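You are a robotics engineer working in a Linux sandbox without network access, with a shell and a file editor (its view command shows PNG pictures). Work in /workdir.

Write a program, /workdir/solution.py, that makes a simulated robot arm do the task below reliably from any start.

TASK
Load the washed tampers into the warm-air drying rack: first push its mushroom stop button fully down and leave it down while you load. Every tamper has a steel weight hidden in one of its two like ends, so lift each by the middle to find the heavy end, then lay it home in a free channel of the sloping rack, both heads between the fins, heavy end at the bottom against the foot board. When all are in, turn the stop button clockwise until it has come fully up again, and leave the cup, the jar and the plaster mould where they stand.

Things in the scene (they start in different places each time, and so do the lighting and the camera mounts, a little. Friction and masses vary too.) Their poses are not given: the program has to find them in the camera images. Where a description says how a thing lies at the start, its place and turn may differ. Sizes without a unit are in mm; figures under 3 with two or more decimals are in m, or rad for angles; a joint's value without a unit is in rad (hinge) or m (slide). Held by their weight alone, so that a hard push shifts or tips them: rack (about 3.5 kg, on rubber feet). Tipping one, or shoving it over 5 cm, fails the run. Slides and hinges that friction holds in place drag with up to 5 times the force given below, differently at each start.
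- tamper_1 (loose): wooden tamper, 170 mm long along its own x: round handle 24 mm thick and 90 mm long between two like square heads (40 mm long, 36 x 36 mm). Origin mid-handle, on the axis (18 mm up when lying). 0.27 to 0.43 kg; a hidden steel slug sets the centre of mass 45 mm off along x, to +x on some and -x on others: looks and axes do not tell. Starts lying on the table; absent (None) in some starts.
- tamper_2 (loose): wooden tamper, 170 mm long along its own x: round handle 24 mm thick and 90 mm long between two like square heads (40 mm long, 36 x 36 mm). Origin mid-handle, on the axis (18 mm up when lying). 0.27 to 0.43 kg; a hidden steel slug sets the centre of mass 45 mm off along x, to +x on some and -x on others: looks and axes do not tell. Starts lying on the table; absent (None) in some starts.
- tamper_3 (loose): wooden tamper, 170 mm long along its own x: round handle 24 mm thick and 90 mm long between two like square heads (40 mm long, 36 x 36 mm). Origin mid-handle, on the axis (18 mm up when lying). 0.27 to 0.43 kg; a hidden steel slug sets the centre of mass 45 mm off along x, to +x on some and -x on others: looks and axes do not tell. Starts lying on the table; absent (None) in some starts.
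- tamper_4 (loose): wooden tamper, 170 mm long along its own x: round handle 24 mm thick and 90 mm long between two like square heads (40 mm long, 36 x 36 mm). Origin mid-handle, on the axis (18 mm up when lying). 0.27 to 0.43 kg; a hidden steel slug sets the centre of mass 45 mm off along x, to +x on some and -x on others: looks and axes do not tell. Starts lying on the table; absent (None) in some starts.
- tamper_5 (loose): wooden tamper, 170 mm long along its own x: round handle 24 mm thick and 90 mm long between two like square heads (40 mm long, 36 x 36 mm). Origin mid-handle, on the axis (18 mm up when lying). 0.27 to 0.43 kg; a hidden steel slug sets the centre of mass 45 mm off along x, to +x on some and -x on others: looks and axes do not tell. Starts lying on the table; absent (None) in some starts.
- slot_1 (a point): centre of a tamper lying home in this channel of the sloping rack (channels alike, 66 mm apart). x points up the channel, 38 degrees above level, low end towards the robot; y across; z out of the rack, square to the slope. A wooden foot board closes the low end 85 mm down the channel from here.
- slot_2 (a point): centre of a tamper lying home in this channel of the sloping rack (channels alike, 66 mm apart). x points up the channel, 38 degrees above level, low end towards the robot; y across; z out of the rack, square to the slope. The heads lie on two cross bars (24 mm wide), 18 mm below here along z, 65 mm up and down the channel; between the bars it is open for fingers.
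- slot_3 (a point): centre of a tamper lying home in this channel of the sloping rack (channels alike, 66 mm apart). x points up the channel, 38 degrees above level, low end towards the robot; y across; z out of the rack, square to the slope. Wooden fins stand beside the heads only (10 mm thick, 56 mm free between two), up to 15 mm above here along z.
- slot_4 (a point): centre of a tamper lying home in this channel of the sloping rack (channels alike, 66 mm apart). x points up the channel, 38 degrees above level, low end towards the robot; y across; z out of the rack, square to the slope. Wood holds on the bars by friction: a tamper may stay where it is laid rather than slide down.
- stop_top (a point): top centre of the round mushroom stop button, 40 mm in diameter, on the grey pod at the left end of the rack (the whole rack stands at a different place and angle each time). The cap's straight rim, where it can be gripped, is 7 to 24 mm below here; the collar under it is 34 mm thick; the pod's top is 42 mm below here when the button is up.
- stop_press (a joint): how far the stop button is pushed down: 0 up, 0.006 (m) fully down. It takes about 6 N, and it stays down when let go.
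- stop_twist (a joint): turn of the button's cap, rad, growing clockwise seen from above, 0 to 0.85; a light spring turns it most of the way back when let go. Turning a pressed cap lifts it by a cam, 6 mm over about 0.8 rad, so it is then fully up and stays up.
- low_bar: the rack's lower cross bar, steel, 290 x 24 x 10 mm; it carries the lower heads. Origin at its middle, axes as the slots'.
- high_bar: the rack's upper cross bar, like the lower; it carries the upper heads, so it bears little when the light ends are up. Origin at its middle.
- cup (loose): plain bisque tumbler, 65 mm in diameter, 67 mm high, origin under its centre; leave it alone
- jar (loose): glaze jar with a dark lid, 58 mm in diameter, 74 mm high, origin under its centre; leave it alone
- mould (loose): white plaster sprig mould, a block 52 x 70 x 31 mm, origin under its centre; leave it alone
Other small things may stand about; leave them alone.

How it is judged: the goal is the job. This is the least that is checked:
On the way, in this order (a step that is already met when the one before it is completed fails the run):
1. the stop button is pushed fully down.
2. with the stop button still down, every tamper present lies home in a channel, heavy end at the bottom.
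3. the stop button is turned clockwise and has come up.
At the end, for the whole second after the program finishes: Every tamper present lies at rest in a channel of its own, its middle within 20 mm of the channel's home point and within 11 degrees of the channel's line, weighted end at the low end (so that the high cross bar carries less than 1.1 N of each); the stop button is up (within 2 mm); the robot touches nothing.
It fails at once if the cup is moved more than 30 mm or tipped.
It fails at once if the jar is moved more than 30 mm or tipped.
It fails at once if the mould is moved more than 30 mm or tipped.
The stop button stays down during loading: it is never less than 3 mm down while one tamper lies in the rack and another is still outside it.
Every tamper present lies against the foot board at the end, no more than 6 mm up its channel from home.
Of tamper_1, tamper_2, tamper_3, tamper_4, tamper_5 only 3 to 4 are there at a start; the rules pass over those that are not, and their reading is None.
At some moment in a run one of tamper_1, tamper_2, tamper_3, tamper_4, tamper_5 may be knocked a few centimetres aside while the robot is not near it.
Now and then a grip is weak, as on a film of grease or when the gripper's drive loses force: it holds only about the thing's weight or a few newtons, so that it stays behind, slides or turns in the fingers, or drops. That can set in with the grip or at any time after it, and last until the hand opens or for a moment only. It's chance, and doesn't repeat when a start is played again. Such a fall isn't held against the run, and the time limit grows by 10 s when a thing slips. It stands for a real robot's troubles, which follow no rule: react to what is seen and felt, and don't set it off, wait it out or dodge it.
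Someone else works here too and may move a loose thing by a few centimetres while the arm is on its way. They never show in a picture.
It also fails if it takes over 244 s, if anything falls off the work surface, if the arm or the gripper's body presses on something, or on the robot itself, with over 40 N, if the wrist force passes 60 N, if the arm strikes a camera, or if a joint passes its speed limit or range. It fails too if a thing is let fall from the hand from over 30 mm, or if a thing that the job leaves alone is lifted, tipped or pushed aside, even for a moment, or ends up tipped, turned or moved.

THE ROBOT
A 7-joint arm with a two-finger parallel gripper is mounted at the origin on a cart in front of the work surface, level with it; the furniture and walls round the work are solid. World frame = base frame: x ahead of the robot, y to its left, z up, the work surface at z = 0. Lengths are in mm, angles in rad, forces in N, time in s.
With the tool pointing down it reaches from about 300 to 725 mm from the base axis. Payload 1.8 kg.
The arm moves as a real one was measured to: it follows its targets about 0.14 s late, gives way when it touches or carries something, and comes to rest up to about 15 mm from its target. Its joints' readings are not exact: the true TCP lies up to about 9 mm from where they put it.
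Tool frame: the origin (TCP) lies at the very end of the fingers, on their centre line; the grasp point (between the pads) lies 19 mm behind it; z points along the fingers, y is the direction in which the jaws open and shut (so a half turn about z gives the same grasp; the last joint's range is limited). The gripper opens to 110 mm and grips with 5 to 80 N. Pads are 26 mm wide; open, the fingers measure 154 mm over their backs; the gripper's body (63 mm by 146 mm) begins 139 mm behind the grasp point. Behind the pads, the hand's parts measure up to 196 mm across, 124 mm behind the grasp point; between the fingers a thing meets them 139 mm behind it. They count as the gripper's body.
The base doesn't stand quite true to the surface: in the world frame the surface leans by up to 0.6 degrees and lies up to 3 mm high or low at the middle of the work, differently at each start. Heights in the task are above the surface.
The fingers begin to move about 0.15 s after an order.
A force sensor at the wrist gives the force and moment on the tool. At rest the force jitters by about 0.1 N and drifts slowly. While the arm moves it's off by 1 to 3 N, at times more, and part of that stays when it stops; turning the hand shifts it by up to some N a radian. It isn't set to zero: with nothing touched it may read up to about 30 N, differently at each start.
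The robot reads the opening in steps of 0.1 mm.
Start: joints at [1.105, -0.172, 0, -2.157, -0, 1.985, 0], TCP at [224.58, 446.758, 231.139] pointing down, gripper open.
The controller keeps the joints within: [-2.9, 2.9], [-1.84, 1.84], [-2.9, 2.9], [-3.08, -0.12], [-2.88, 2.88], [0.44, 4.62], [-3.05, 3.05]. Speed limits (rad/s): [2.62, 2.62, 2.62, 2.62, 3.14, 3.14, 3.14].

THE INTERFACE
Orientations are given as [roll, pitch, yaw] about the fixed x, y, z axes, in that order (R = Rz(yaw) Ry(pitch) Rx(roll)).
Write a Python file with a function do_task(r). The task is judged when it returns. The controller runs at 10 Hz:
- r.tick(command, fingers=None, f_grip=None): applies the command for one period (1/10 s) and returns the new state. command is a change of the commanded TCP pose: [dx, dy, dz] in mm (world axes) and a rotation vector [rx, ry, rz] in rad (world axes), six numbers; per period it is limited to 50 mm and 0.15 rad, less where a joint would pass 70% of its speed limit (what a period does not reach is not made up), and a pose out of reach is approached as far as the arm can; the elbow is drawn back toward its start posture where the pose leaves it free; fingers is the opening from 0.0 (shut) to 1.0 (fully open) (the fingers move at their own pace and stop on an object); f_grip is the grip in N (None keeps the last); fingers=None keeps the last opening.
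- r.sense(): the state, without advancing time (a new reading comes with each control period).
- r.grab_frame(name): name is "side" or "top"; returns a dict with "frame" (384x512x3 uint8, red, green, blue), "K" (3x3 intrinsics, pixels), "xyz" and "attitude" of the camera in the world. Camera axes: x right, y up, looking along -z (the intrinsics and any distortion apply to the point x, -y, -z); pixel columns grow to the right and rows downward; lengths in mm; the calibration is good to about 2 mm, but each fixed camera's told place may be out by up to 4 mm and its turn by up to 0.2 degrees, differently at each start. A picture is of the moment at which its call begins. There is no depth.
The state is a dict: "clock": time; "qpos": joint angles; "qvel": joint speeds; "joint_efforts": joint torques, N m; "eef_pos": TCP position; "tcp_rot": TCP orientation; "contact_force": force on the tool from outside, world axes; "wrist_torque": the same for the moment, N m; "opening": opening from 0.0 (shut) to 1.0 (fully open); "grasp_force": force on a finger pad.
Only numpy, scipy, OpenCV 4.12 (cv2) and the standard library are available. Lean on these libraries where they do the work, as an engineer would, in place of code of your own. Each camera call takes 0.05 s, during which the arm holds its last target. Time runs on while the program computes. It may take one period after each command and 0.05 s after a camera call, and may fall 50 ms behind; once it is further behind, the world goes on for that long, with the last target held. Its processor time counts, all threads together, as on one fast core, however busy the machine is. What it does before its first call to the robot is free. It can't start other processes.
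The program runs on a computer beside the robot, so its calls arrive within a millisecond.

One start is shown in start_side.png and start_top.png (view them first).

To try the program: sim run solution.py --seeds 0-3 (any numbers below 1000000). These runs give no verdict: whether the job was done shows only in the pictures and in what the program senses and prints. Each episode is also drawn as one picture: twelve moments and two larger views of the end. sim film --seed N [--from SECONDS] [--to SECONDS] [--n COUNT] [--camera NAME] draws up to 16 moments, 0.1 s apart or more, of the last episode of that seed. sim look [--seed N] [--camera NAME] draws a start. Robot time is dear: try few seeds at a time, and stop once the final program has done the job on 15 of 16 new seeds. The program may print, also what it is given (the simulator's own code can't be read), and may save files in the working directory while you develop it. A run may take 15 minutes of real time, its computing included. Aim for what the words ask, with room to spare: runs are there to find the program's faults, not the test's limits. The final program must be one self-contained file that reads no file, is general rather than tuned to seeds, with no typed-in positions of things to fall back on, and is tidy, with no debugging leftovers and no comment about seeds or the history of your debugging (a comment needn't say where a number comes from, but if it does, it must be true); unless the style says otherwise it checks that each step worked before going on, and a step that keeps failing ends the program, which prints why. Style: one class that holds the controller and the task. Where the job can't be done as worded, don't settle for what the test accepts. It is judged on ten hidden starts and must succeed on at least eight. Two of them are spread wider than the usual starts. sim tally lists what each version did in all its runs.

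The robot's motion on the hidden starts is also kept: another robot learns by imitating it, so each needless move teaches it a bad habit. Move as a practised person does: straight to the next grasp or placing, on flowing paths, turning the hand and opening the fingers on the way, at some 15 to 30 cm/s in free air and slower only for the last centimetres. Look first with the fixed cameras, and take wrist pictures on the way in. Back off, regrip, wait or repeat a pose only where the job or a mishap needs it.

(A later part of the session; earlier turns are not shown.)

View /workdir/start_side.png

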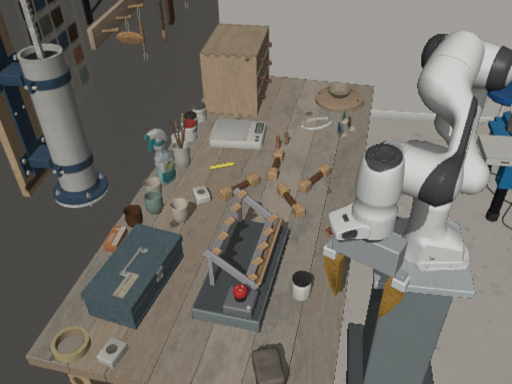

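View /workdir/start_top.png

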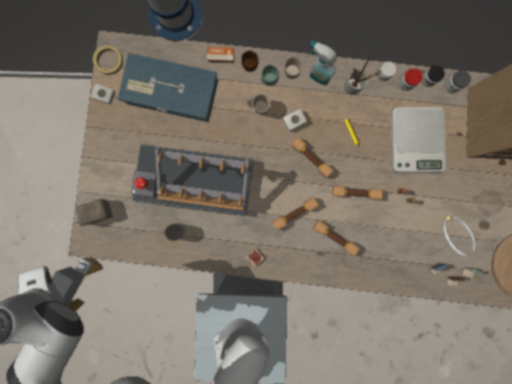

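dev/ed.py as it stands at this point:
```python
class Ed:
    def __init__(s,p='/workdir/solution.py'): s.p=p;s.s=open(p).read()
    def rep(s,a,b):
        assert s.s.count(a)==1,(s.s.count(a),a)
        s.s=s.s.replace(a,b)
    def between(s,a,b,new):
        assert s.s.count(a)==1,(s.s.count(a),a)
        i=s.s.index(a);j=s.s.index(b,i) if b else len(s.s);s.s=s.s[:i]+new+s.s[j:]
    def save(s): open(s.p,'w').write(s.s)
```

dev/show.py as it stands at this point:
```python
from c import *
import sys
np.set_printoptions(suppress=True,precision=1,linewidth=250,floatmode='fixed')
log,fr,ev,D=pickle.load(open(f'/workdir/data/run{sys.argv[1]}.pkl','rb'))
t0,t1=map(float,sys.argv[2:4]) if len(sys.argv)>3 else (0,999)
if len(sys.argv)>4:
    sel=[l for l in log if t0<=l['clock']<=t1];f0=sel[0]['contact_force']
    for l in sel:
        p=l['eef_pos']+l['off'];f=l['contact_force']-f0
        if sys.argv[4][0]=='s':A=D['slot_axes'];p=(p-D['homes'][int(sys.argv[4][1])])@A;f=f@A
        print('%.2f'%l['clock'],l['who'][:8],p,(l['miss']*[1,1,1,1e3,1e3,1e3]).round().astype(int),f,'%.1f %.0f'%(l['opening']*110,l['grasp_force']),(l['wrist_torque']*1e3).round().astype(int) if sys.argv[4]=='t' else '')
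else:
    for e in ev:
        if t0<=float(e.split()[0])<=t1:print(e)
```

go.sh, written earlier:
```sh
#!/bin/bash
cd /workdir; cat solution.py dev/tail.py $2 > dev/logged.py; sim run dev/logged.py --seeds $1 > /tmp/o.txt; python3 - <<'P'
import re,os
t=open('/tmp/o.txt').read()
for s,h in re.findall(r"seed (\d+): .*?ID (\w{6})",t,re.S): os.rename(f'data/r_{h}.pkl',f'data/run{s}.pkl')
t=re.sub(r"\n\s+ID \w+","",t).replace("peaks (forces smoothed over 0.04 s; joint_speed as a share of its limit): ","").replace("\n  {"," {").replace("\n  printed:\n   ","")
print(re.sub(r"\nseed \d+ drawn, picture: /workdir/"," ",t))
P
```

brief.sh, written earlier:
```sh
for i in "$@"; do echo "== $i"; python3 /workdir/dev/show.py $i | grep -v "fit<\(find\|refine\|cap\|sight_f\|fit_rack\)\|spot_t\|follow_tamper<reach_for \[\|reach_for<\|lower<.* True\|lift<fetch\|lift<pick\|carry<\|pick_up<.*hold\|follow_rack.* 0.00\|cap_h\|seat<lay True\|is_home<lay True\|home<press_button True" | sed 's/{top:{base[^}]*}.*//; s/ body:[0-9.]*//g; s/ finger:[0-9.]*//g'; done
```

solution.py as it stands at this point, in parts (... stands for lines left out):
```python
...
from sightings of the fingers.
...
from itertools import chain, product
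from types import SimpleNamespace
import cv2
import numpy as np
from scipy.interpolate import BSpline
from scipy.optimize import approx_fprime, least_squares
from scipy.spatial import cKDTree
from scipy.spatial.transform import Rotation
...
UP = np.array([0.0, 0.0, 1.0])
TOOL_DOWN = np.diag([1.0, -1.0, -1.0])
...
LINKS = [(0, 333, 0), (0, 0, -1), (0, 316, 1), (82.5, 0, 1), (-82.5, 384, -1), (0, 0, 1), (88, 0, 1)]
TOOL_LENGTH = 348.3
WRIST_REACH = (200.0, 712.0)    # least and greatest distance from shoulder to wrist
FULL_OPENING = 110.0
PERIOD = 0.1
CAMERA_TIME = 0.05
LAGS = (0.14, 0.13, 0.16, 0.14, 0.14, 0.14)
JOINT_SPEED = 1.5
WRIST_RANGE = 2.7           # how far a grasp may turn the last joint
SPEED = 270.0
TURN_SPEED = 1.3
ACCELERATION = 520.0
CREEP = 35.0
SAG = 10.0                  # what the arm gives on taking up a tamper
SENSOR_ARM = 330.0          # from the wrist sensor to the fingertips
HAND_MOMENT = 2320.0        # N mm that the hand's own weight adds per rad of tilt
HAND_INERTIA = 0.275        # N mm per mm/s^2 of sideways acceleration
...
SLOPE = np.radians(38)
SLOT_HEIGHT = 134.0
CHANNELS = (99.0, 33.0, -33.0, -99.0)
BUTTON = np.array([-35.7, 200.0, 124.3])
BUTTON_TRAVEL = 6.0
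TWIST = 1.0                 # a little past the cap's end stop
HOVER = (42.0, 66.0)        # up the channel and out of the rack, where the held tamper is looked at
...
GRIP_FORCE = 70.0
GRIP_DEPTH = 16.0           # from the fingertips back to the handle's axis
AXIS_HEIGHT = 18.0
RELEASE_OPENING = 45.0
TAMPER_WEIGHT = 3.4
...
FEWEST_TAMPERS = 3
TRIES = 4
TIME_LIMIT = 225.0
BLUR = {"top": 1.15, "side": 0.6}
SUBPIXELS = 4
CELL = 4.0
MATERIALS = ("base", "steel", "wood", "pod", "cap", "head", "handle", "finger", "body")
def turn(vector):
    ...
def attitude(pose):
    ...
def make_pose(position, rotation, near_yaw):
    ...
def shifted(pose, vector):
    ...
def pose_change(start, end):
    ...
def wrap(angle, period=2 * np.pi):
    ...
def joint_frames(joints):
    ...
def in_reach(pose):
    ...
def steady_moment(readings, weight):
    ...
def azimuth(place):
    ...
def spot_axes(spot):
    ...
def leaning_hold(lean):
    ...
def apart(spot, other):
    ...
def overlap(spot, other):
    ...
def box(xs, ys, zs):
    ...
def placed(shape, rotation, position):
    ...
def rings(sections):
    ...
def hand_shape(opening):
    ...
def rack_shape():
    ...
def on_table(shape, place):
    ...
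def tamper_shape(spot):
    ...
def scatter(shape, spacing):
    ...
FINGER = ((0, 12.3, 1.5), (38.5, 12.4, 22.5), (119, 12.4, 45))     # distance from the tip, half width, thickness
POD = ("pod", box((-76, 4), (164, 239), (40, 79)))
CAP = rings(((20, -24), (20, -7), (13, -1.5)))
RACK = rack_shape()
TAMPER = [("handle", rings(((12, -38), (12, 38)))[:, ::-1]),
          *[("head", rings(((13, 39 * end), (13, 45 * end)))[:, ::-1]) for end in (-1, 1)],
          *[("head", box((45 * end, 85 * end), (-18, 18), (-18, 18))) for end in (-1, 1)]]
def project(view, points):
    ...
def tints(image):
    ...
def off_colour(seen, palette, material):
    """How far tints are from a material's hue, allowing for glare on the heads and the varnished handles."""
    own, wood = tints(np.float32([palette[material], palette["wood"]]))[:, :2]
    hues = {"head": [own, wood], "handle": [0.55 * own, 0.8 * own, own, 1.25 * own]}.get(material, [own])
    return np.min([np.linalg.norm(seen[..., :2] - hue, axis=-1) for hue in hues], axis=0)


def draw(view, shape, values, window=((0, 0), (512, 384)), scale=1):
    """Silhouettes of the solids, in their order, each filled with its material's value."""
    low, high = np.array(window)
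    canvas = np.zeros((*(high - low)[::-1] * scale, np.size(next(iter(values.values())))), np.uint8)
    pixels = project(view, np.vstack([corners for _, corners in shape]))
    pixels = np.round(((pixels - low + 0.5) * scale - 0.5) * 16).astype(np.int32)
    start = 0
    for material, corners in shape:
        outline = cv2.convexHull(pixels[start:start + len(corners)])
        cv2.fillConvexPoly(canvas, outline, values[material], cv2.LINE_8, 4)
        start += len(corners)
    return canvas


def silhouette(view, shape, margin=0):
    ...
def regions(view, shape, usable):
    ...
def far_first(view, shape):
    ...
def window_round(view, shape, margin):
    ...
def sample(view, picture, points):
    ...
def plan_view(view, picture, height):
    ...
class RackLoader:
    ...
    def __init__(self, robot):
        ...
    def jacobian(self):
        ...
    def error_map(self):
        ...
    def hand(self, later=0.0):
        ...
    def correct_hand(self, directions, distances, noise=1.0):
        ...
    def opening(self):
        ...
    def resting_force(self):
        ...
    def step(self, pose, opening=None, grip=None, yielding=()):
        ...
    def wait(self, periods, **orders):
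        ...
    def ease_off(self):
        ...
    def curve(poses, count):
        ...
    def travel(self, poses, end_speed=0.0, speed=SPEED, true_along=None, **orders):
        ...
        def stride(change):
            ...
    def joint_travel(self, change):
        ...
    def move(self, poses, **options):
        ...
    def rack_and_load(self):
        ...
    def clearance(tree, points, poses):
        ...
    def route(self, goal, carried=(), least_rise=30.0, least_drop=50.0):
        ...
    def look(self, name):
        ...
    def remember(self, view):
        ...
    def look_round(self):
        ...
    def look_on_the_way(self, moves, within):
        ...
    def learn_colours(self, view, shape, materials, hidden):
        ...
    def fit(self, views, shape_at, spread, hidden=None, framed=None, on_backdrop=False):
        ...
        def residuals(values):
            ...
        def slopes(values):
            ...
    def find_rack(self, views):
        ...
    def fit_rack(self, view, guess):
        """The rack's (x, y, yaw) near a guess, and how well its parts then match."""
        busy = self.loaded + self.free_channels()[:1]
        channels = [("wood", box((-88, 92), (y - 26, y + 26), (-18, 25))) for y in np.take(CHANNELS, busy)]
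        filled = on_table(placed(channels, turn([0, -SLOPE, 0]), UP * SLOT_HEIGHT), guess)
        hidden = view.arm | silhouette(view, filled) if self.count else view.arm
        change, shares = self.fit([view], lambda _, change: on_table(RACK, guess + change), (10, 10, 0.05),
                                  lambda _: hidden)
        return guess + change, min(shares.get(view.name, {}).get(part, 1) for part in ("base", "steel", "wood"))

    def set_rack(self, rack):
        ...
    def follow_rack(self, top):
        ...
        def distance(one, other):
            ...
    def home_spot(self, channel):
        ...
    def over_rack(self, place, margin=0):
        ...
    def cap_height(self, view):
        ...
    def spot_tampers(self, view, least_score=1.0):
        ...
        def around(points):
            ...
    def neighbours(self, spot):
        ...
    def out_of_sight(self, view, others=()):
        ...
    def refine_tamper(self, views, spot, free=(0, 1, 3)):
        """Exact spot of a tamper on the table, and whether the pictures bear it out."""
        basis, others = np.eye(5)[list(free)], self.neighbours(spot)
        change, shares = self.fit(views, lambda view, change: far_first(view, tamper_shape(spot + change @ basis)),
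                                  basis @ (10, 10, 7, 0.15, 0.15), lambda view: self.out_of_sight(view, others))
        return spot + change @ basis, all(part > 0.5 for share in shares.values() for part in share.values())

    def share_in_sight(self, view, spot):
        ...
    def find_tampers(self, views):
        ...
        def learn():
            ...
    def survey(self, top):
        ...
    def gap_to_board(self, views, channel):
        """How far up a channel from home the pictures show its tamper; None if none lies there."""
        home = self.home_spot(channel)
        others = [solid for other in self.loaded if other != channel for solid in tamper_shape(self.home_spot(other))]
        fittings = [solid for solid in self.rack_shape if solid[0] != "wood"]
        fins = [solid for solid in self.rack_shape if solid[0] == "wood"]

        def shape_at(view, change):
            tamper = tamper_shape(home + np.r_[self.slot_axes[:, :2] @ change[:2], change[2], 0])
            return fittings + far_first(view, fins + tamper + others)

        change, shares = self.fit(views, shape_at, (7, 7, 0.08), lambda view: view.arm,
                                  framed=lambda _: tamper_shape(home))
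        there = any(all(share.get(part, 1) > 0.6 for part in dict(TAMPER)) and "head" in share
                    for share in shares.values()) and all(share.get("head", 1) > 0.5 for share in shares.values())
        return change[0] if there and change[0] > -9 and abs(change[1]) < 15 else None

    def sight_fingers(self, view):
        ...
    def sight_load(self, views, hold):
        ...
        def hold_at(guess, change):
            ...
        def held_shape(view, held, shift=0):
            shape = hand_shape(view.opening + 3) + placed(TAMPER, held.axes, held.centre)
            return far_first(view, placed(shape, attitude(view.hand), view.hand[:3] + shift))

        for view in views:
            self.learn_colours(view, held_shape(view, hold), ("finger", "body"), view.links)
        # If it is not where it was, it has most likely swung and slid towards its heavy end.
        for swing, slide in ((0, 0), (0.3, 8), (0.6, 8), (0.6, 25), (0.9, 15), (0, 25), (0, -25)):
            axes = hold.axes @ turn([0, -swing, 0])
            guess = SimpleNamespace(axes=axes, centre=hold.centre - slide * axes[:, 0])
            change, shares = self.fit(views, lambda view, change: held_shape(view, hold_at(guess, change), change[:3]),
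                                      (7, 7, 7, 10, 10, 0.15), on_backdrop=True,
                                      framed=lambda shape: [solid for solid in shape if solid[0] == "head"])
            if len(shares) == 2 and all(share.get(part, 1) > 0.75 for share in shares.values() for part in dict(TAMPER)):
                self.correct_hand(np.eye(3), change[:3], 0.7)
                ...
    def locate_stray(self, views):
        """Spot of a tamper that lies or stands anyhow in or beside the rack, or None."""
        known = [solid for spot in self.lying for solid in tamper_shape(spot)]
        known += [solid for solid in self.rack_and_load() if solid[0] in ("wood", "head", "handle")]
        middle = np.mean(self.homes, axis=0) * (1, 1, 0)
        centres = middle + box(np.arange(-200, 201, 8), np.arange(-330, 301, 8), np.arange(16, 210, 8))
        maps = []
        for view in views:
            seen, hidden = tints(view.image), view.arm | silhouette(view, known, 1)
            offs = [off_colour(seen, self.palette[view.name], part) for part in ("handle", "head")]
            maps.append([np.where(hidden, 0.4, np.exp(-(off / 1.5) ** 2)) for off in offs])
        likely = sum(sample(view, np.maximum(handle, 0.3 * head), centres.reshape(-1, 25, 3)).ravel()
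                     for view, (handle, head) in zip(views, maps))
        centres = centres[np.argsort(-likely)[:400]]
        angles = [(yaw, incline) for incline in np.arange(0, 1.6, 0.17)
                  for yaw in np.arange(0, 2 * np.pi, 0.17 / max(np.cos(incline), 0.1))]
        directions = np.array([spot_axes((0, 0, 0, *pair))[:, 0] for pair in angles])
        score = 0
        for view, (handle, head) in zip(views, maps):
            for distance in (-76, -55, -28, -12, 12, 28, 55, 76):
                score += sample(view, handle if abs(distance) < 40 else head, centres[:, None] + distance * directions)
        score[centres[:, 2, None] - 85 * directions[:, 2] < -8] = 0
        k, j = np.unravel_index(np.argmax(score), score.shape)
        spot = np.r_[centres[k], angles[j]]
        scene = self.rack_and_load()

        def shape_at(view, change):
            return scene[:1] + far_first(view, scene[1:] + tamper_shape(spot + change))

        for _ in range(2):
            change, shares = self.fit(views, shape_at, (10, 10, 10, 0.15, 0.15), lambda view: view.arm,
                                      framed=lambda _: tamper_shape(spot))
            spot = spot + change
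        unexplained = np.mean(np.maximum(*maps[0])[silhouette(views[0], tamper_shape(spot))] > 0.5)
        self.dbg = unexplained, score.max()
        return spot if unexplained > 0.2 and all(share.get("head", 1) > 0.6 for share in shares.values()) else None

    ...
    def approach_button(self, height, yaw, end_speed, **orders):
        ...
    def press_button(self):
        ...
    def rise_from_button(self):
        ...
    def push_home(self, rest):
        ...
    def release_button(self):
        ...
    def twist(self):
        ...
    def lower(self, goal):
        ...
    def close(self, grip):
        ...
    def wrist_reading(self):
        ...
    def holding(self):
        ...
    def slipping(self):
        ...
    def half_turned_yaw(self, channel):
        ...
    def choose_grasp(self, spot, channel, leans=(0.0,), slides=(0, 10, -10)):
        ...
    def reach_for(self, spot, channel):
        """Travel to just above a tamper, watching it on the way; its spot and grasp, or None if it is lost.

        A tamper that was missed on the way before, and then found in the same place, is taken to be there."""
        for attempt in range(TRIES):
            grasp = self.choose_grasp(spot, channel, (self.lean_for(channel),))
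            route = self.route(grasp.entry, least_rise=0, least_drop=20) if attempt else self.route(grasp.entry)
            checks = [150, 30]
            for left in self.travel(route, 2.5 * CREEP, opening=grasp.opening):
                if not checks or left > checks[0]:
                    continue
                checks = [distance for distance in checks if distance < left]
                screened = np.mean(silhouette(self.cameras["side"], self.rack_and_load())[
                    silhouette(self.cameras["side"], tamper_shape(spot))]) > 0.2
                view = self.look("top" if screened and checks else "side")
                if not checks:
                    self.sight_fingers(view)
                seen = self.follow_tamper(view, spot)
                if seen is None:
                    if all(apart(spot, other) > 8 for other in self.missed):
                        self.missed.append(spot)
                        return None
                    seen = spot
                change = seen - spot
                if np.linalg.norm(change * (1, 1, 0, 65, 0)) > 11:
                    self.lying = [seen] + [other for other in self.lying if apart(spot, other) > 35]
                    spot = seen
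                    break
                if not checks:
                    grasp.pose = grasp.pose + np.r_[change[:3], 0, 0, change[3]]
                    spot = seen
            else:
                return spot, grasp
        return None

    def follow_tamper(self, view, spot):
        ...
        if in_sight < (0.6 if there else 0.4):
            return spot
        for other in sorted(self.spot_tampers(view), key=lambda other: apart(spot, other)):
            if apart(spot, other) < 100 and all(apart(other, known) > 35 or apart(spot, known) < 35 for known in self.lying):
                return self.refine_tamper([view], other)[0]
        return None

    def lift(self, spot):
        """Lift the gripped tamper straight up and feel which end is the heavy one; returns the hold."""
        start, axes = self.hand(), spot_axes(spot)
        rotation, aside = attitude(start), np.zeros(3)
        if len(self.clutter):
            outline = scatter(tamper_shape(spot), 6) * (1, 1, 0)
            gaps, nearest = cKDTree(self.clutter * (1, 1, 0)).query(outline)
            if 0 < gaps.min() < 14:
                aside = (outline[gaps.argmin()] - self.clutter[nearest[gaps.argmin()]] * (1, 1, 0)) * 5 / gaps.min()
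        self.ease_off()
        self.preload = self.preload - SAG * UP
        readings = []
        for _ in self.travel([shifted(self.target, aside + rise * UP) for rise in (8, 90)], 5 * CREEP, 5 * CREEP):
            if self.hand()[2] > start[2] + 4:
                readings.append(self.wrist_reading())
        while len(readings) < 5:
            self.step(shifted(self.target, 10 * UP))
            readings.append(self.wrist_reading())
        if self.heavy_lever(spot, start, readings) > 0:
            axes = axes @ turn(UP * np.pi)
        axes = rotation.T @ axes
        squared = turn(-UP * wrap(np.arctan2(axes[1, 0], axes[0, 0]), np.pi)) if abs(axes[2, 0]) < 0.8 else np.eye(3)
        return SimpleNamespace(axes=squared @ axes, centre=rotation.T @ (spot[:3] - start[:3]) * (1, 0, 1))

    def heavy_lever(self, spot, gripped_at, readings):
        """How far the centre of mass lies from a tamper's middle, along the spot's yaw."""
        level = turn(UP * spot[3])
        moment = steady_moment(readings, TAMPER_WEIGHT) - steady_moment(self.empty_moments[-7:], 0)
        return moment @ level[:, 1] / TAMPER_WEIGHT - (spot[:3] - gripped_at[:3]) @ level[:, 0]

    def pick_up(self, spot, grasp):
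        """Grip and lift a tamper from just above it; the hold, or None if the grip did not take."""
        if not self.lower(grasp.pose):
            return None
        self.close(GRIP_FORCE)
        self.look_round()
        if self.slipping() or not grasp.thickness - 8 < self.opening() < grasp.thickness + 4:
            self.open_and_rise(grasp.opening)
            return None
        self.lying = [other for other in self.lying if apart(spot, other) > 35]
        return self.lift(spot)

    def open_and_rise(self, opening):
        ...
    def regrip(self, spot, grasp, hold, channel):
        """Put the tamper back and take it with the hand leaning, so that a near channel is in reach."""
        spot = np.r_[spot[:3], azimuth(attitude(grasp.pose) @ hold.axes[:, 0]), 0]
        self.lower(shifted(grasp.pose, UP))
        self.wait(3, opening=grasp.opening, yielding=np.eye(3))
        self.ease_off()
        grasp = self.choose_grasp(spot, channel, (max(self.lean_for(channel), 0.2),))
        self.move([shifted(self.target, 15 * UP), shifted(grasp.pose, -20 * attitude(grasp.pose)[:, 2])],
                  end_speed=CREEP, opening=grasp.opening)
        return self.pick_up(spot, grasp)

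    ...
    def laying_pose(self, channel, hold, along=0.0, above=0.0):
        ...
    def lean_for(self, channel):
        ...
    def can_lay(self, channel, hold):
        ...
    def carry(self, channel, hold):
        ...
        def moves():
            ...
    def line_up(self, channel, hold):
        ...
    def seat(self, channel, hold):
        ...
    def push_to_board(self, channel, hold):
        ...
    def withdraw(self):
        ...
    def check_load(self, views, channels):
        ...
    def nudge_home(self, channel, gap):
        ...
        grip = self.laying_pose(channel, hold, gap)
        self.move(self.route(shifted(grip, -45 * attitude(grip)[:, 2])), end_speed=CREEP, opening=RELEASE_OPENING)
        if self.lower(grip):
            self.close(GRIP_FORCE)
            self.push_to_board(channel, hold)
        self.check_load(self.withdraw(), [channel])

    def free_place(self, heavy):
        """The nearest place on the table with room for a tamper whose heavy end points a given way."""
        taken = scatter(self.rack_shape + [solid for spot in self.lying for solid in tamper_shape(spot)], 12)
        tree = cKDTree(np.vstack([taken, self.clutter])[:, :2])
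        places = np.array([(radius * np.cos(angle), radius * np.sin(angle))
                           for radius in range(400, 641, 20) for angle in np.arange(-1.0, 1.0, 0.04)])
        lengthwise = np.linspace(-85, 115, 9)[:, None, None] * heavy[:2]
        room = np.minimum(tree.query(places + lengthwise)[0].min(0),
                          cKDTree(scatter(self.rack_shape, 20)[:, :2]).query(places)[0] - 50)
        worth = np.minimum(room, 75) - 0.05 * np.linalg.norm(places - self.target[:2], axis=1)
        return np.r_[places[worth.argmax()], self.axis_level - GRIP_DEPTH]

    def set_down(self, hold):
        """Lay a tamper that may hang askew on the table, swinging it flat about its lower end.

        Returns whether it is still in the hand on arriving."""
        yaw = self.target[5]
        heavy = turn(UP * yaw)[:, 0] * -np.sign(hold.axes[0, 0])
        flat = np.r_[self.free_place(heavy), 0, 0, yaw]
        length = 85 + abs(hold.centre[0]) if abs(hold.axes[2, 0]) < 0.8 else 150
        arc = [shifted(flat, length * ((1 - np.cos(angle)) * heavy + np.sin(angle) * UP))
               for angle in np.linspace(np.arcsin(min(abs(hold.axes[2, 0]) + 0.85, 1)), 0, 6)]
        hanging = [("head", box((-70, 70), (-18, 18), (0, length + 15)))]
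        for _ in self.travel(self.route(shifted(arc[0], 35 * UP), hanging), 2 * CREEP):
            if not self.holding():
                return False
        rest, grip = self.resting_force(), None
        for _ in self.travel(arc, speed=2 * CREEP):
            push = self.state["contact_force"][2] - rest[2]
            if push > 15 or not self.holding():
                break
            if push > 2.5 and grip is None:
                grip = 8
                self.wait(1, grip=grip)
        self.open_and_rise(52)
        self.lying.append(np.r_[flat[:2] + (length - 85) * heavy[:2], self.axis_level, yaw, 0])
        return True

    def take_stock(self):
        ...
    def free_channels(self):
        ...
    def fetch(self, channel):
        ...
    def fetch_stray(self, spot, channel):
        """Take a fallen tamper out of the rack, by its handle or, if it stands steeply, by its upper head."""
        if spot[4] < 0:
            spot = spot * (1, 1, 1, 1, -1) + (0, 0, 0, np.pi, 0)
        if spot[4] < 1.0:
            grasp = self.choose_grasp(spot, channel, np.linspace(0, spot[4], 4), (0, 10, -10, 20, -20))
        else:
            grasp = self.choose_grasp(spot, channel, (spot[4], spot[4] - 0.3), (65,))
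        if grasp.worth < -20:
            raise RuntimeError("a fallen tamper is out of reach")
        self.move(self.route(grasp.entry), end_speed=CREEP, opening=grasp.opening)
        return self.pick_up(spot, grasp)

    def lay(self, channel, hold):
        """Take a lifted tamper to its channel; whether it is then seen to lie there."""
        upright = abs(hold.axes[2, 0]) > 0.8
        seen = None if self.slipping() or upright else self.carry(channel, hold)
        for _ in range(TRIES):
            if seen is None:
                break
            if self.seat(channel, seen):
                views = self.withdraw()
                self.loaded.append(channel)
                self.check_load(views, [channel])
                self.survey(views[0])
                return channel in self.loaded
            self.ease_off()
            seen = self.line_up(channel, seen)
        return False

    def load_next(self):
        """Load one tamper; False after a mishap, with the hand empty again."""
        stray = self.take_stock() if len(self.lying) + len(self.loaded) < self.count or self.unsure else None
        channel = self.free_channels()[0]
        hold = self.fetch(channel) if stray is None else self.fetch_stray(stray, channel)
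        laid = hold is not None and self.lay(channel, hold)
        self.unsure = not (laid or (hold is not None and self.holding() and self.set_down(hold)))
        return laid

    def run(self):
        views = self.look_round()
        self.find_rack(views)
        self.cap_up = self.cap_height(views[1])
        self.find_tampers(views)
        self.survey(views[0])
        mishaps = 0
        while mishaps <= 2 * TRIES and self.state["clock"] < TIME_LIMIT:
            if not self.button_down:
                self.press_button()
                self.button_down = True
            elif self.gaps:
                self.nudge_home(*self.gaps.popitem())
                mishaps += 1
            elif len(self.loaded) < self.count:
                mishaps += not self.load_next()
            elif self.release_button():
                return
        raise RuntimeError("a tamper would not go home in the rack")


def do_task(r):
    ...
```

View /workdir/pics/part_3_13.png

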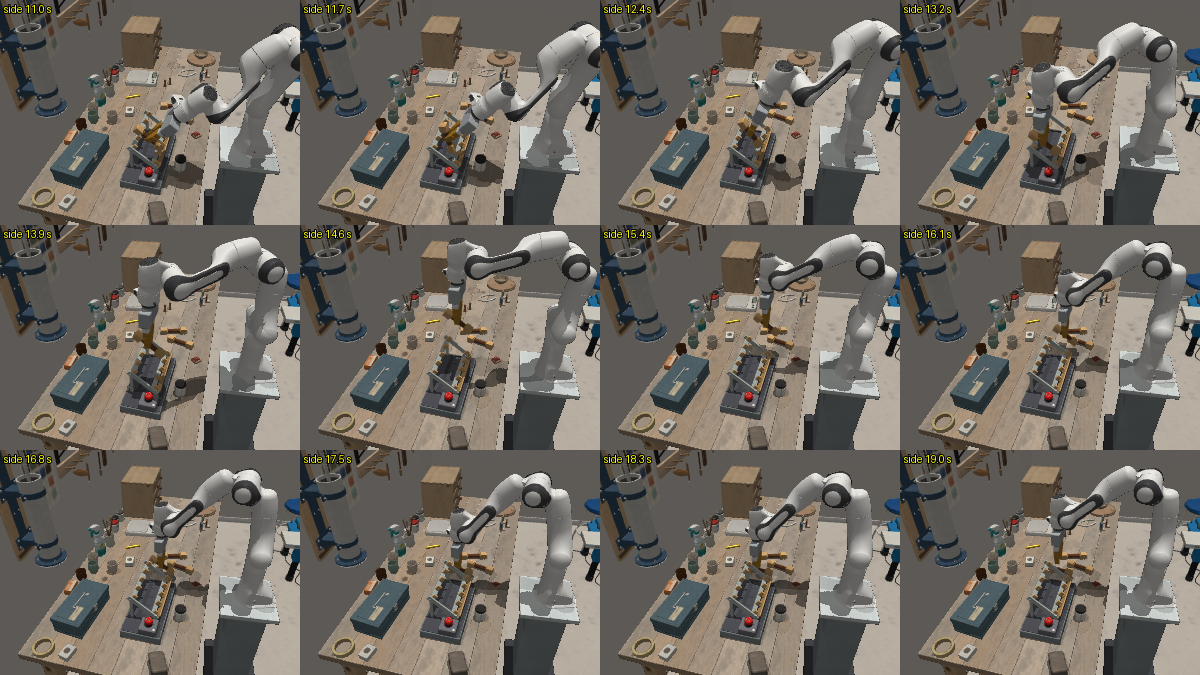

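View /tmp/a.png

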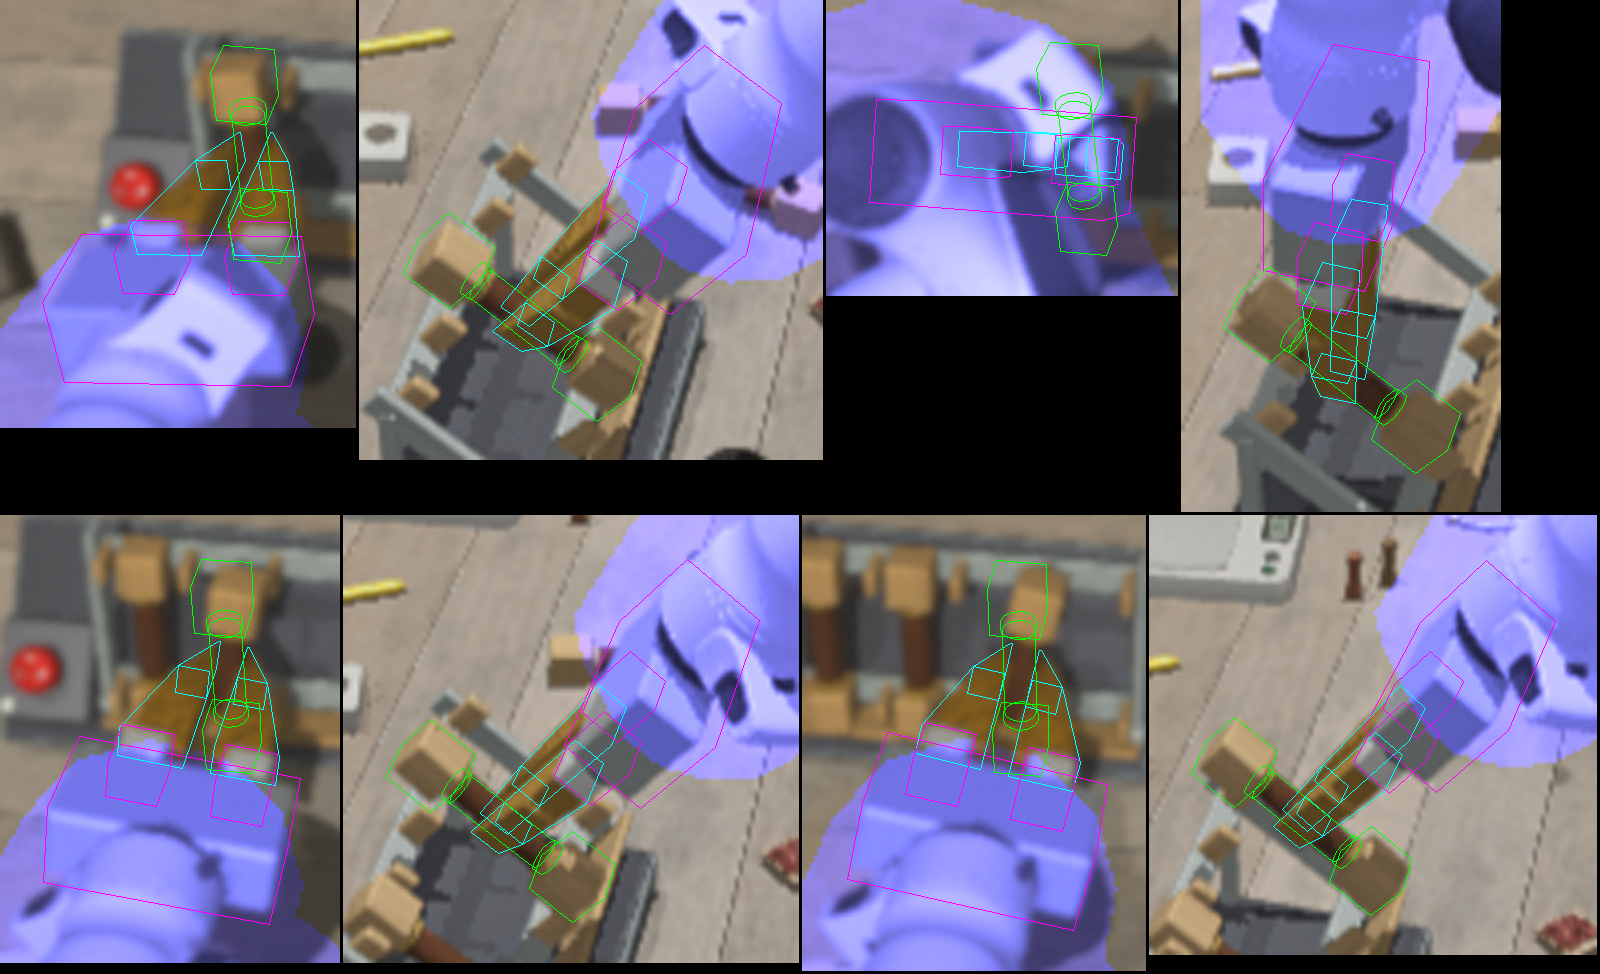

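```bash
cd /workdir/dev; export OMP_NUM_THREADS=1 OPENBLAS_NUM_THREADS=1; python3 - <<'E'
from ed import Ed
e=Ed()
e.rep('''(7, 7, 7, 10, 10, 0.15), on_backdrop=True,''','''(7, 7, 7, 10, 10, 0.15), lambda view: view.links, on_backdrop=True,''')
e.rep('''            if len(shares) == 2 and all(share.get(part, 1) > 0.75 for share in shares.values() for part in dict(TAMPER)):
''','''            if "head" in shares.get("side", {}) and least_share(shares, dict(TAMPER)) > 0.75:
''')
e.rep('''all(part > 0.5 for share in shares.values() for part in share.values())''','''least_share(shares, dict(TAMPER)) > 0.5''')
e.rep('''min(shares.get(view.name, {}).get(part, 1) for part in ("base", "steel", "wood"))''','''least_share(shares, ("base", "steel", "wood"))''')
e.rep(''' and all(share.get("head", 1) > 0.5 for share in shares.values())''',''' and least_share(shares, ["head"]) > 0.5''')
e.rep('''all(share.get("head", 1) > 0.6 for share in shares.values())''','''least_share(shares, ["head"]) > 0.6''')
e.rep('''def draw(view, shape''','''def least_share(shares, materials):
    """The worst colour match of these materials in any view that shows them."""
    return min((share[part] for share in shares.values() for part in materials if part in share), default=1.0)


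def draw(view, shape''')
e.rep('''    def lift(self, spot):
        """Lift the gripped tamper straight up and feel which end is the heavy one; returns the hold."""''','''    def lift(self, spot, weigh):
        """Lift the gripped tamper straight up and return the hold.

        With weigh the wrist's moment tells the heavy end; otherwise the spot's x is taken to point at the light one."""''')
e.rep("if self.heavy_lever(spot, start, readings) > 0:","if weigh and self.heavy_lever(spot, start, readings) > 0:")
e.rep("def pick_up(self, spot, grasp):","def pick_up(self, spot, grasp, weigh=True):")
e.rep("return self.lift(spot)","return self.lift(spot, weigh)")
e.rep('''                  end_speed=CREEP, opening=grasp.opening)
        return self.pick_up(spot, grasp)''','''                  end_speed=CREEP, opening=grasp.opening)
        return self.pick_up(spot, grasp, weigh=False)''')
e.rep('''end_speed=CREEP, opening=grasp.opening)
        return self.pick_up(spot, grasp)''','''end_speed=CREEP, opening=grasp.opening)
        return self.pick_up(spot, grasp, weigh=False)''')
e.rep('''        for attempt in range(TRIES):
            grasp = self.choose_grasp(spot, channel, (self.lean_for(channel),))
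''','''        # A slight lean is the right way round half of the time; a greater one would spoil the weighing.
        lean = self.lean_for(channel) if self.lean_for(channel) < 0.3 else 0.0
        for attempt in range(TRIES):
            grasp = self.choose_grasp(spot, channel, (lean,))
''')
e.between('''    def lay(self, channel, hold):''','''    def run(self):''','''    def lay(self, channel, hold):
        """Take a lifted tamper to its channel; whether it is then seen to lie there."""
        seen, seated = None if self.slipping() else self.carry(channel, hold), False
        for _ in range(TRIES):
            seated = seen is not None and self.seat(channel, seen)
            if seated or seen is None:
                break
            self.ease_off()
            seen = self.line_up(channel, seen)
        slipped_in = not self.holding() and apart(self.target, self.homes[channel]) < 45
        if not (seated or slipped_in):
            return False
        views = self.withdraw()
        self.loaded.append(channel)
        self.check_load(views, [channel])
        self.survey(views[0])
        return channel in self.loaded

    def load_next(self):
        """Load one tamper; False after a mishap, with the hand empty again.

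        A stray goes back on the table, to be weighed afresh."""
        stray = self.take_stock() if len(self.lying) + len(self.loaded) < self.count or self.unsure else None
        channel = self.free_channels()[0]
        hold = self.fetch(channel) if stray is None else self.fetch_stray(stray, channel)
        laid = hold is not None and stray is None and self.lay(channel, hold)
        self.unsure = not (laid or (hold is not None and self.holding() and self.set_down(hold)))
        return laid

''')
e.rep('''        heavy = turn(UP * yaw)[:, 0] * -np.sign(hold.axes[0, 0])
        flat = np.r_[self.free_place(heavy), 0, 0, yaw]''','''        low_end = hold.axes[:, 0] if hold.axes[2, 0] > 0.15 else -hold.axes[:, 0]
        hanging_way = np.copysign(1, low_end[0]) * turn(UP * yaw)[:, 0]
        flat = np.r_[self.free_place(hanging_way), 0, 0, yaw]''')
e.rep("(1 - np.cos(angle)) * heavy +","(1 - np.cos(angle)) * hanging_way +")
e.rep("(length - 85) * heavy[:2]","(length - 85) * hanging_way[:2]")
e.rep('''    def free_place(self, heavy):
        """The nearest place on the table with room for a tamper whose heavy end points a given way."""''','''    def free_place(self, hanging_way):
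        """The nearest place on the table with room for a tamper whose lower end points a given way."""''')
e.rep("[:, None, None] * heavy[:2]","[:, None, None] * hanging_way[:2]")
e.save()
E
(cat hook_drop.py; echo "PLAN=[('weak',15,45,4),('open',15,60,3),('open',90,120,3)]") > h.py; ./go.sh 14-15 dev/h.py;bash brief.sh 14 15 | cut -c1-170 | head -90
```

```text
seed 14: ran (56.45 s, 0.65 s of it while the program computed) {'wrist_N': 23.96, 'joint_speed': 0.7}; upsets: ['tamper_4 knocked at 42.7 s'] DONE
seed 15: ran (58.65 s, 0.55 s of it while the program computed) {'wrist_N': 19.08, 'joint_speed': 0.63}; upsets: ['tamper_5 knocked at 30.6 s'] DONE pics/film_49_14.png pics/film_49_15.png
2 run

== 14
8.4 heavy_lever<lift -47.85
11.8 fit<sight_load ([-1.2 -2.  -1.1  1.9 -1.9 -0. ], {top:{head:1.00 handle:1.00} side:{head:0.99 handle:1.00}})
12.1 INJECT ('weak', 15, 45, 4)
12.2 seat<lay False
12.7 fit<sight_load ([  0.4  -0.9  -1.3  16.1 -24.   -0.4], {top:{head:0.91} side:{head:0.80 handle:0.00}})
12.7 fit<sight_load ([-0.1  0.1  0.4 -3.5  3.5 -0.6], {top:{head:1.00} side:{head:0.99 handle:1.00}})
12.7 sight_load<line_up hold[  2.8   0.  -10.5] pitch -51.0
12.7 line_up<lay None
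12.7 free_place<set_down [394.9 -63.7   2.9]
18.2 set_down<load_next True
22.8 heavy_lever<lift 54.62
22.8 free_place<set_down [394.9 -63.7   2.9]
26.1 set_down<load_next True
28.8 heavy_lever<lift -52.50
30.7 fit<sight_load ([-0.2  0.2  0.4  0.1  0.5  0. ], {top:{head:0.99 handle:1.00} side:{head:0.96 handle:1.00}})
30.8 INJECT ('open', 15, 60, 3)
31.0 seat<lay False
31.0 line_up<lay None
36.6 heavy_lever<lift -50.28
38.4 INJECT ('open', 90, 120, 3)
38.6 line_up<carry None
44.2 heavy_lever<lift -42.23
46.4 fit<sight_load ([-0.6  0.7  0.2 -3.1 -1.   0. ], {top:{head:1.00 handle:1.00} side:{head:0.95 handle:1.00}})
53.8 twist<release_button True
== 15
8.2 heavy_lever<lift -40.30
10.3 fit<sight_load ([-1.3 -0.8  2.  -2.3 -2.  -0. ], {top:{head:0.99 handle:1.00} side:{head:0.96 handle:1.00}})
11.0 INJECT ('weak', 15, 45, 4)
11.1 seat<lay False
11.4 fit<sight_load ([-0.1  1.4 -1.6 -2.  -2.2  0.7], {top:{head:0.99} side:{head:0.79 handle:0.81}})
11.4 sight_load<line_up hold[ -3.6   0.  -18.9] pitch -37.9
11.4 line_up<lay None
11.4 free_place<set_down [450.8 -91.4  -3.3]
16.6 set_down<load_next True
19.3 heavy_lever<lift -34.57
21.2 fit<sight_load ([-0.5 -1.1  1.6 -0.4 -2.3 -0. ], {top:{head:0.99 handle:1.00} side:{head:0.97 handle:1.00}})
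21.4 INJECT ('open', 15, 60, 3)
21.6 seat<lay False
21.6 line_up<lay None
27.0 heavy_lever<lift -46.45
29.3 INJECT ('open', 90, 120, 3)
29.5 line_up<carry None
32.7 take_stock<load_next None
37.1 heavy_lever<lift 40.37
39.5 fit<sight_load ([ 0.1 -0.3  0.1  1.3 -1.6 -0. ], {top:{head:0.97 handle:1.00} side:{head:0.98 handle:1.00}})
46.8 heavy_lever<lift -186.08
49.3 fit<sight_load ([ 1.   2.4  1.2  6.2 -6.  -0.1], {top:{head:0.85 handle:1.00} side:{finger:0.97 head:0.97 handle:1.00}})
56.0 twist<release_button True
```

View /workdir/pics/film_49_15.png

```bash
cd /workdir/dev; python3 show.py 14 38.3 40 | cut -c1-200|grep -v fit_r; python3 show.py 15 41 47 | cut -c1-200 | grep -v fit_r;python3 show.py 15 44.4 47.5 w | cut -c1-150; cd ..; sim film --seed 15 --from 44.5 --to 47.5 --n 6 --camera side
```

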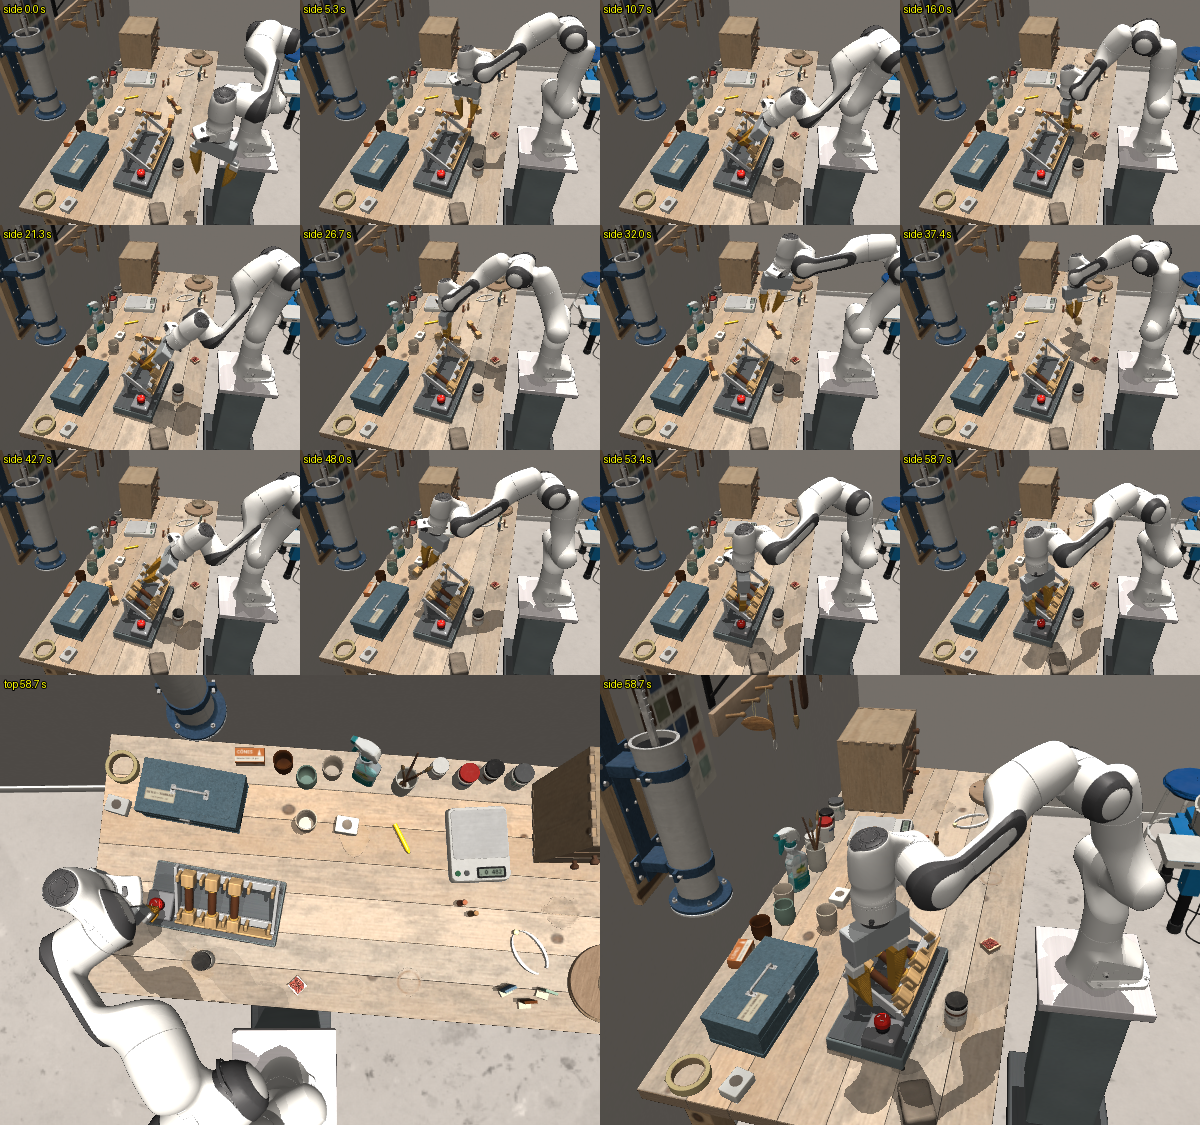

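```text
38.4 INJECT ('open', 90, 120, 3)
38.6 follow_rack<look_on_the_way 0.00
38.6 line_up<carry None
38.6 carry<c None
39.5 follow_rack<look_on_the_way 0.00
39.8 fit<gap_to_board ([-1.9 -2.6  0. ], {top:{base:0.93 steel:1.00 wood:0.70 head:0.97 handle:1.00} side:{base:0.95 steel:1.00 wood:0.76 head:0.98 handle:0.91}})
39.8 gap_to_board<check_load -1.86
39.8 spot_tampers<survey ([ 408.  -268.    18.9    1.3    0. ])
41.2 seat<lay True
42.0 follow_rack<look_on_the_way 0.00
42.3 fit<gap_to_board ([-1.7  0.9  0. ], {top:{base:0.98 wood:0.80 head:0.90} side:{base:1.00 steel:1.00 wood:0.86 head:0.98 handle:0.98}})
42.3 gap_to_board<check_load -1.66
42.3 spot_tampers<survey ([752.  100.   12.7   2.1   0. ])
44.1 fit<refine_tamper ([ 0.8 -5.3 -0. ], {side:{head:0.97 handle:0.99}})
44.1 follow_tamper<reach_for [753.9  93.9  12.7   2.1   0. ]
44.7 fit<sight_fingers ([0.7 0.4], {side:{finger:0.96 body:0.85}})
44.7 correct_hand<sight_fingers d=[0.7 0.4] off=[-6.3 -0.2 -1.8]
44.7 fit<refine_tamper ([ 0.8 -5.6 -0. ], {side:{head:1.00 handle:0.99}})
44.7 follow_tamper<reach_for [754.   93.5  12.7   2.1   0. ]
44.8 reach_for<fetch ([754.   93.5  12.7   2.1   0. ], {'pose': array([759. ,  84.9,  -3.3,   0. ,   0. ,   2.1]), 'opening': 52, 'thickness': 24, 'worth': 12.0, 'entry': arra)
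45.7 lower<pick_up True
46.8 heavy_lever<lift -186.08
46.8 lift<pick_up hold[ 7.8 -0.  -8.9] pitch 0.5
46.8 pick_up<fetch hold[ 7.8 -0.  -8.9] pitch 0.5
44.49 t [744.3  98.7 137.0] [ -2  -1   8  16 -14  -6] [0.0 0.0 0.0] 52.0 0 
44.59 t [752.7  96.0 113.9] [ -1  -2   6  14 -13   0] [-1.9  0.3  1.0] 52.0 0 
44.69 t [757.6  93.4  87.9] [-2 -2  4 10 -9  6] [ 1.1 -0.1 -0.2] 52.0 0 
44.84 t [760.6  91.1  54.7] [ -3  -2   5   5 -12   8] [-0.8 -3.0 -0.8] 52.0 2 
44.94 t [762.7  87.3  43.2] [ -3   0   5   1 -20   5] [-1.0 -2.2 -0.9] 52.0 1 
45.04 t [765.9  86.2  38.0] [ -5   3   9   3 -18   2] [-1.3 -2.7 -0.5] 52.0 1 
45.14 t [768.1  85.6  34.1] [ -8   3   2   0 -10   1] [-1.7 -3.6  2.5] 52.0 2 
45.24 t [769.6  83.7  28.7] [-10   3  -3  -1  -2   0] [-2.3 -4.1  5.1] 52.0 3 
45.34 t [770.3  81.3  23.0] [-11   3  -6   1   5   0] [-1.5 -6.2  4.1] 52.0 3 
45.44 t [767.8  80.9  15.3] [-11   5  -8   2  11   1] [ 0.1 -4.7  2.0] 52.0 2 
45.54 t [763.7  81.8   6.6] [-9  4 -6  1  8  3] [-1.1 -4.8  0.5] 52.0 2 
45.64 t [762.3  82.0   3.4] [-5  3  0  1  2  2] [-1.3 -5.5  3.5] 52.0 6 
45.74 t [762.1  82.0   3.6] [-3  3  2  4  2  2] [-0.3 -5.7  4.1] 52.0 5 
45.84 t [762.1  81.9   3.8] [0 0 0 5 4 2] [ 0.2 -4.9  1.5] 52.0 3 
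45.94 t [761.9  83.3   3.7] [0 0 0 4 5 4] [ 1.4 -0.1  0.8] 43.0 1 
46.04 t [761.1  88.8   3.7] [ 0 -1  0 -2  4  2] [-0.2 -0.7  1.0] 20.1 71 
46.24 t [760.7  92.2   4.0] [  0   0   0 -11   2  -5] [ 0.6 -1.7 -1.9] 20.1 70 
46.34 t [759.1  92.9   5.8] [  0  -3   0  -9   2 -10] [-0.3 -2.2 -5.2] 20.1 72 
46.44 t [756.8  92.7  10.8] [  1  -4   0  -5  -1 -12] [-0.3 -1.0 -5.0] 20.1 71 
46.54 t [755.3  92.5  21.3] [  2  -4   2  -1  -7 -12] [-0.7 -0.3 -6.3] 20.1 71 
46.64 t [754.9  93.4  38.2] [  2  -4   4   1 -10 -11] [ 0.2  2.0 -5.4] 20.1 70 
46.74 t [754.4  94.2  59.5] [ 2 -6  3 -2 -8 -8] [ 0.4  0.1 -3.6] 20.1 70 
46.84 t [753.7  93.5  81.2] [ 2 -6 -1 -4 -5 -6] [-0.3 -0.6 -3.4] 20.1 70 
46.94 t [753.4  92.1  98.5] [ 3 -6 -5 -4 -3 -3] [-0.3 -0.1 -1.0] 20.1 70 
47.04 t [754.0  90.7 111.0] [ 3 -4 -8 -3  0  0] [ 0.2 -1.7 -2.9] 20.1 70 
47.14 t [755.4  90.2 122.9] [ 1 -3 -8 -3  4 -2] [ 0.0 -1.0 -4.9] 20.1 70 
47.24 t [754.9  92.0 136.5] [-5 -1 -3 -4  5 -2] [ 0.1 -2.2 -5.8] 20.1 70 
47.34 t [750.2  96.2 152.6] [-13  -2   2  -3   4 -10] [ 1.2 -0.6 -2.5] 20.1 70 
47.44 t [740.0 101.2 169.9] [-18  -4   3  -1   4 -20] [ 1.1 -1.0 -3.6] 20.1 70 
picture: /workdir/pics/part_4_15.png
```

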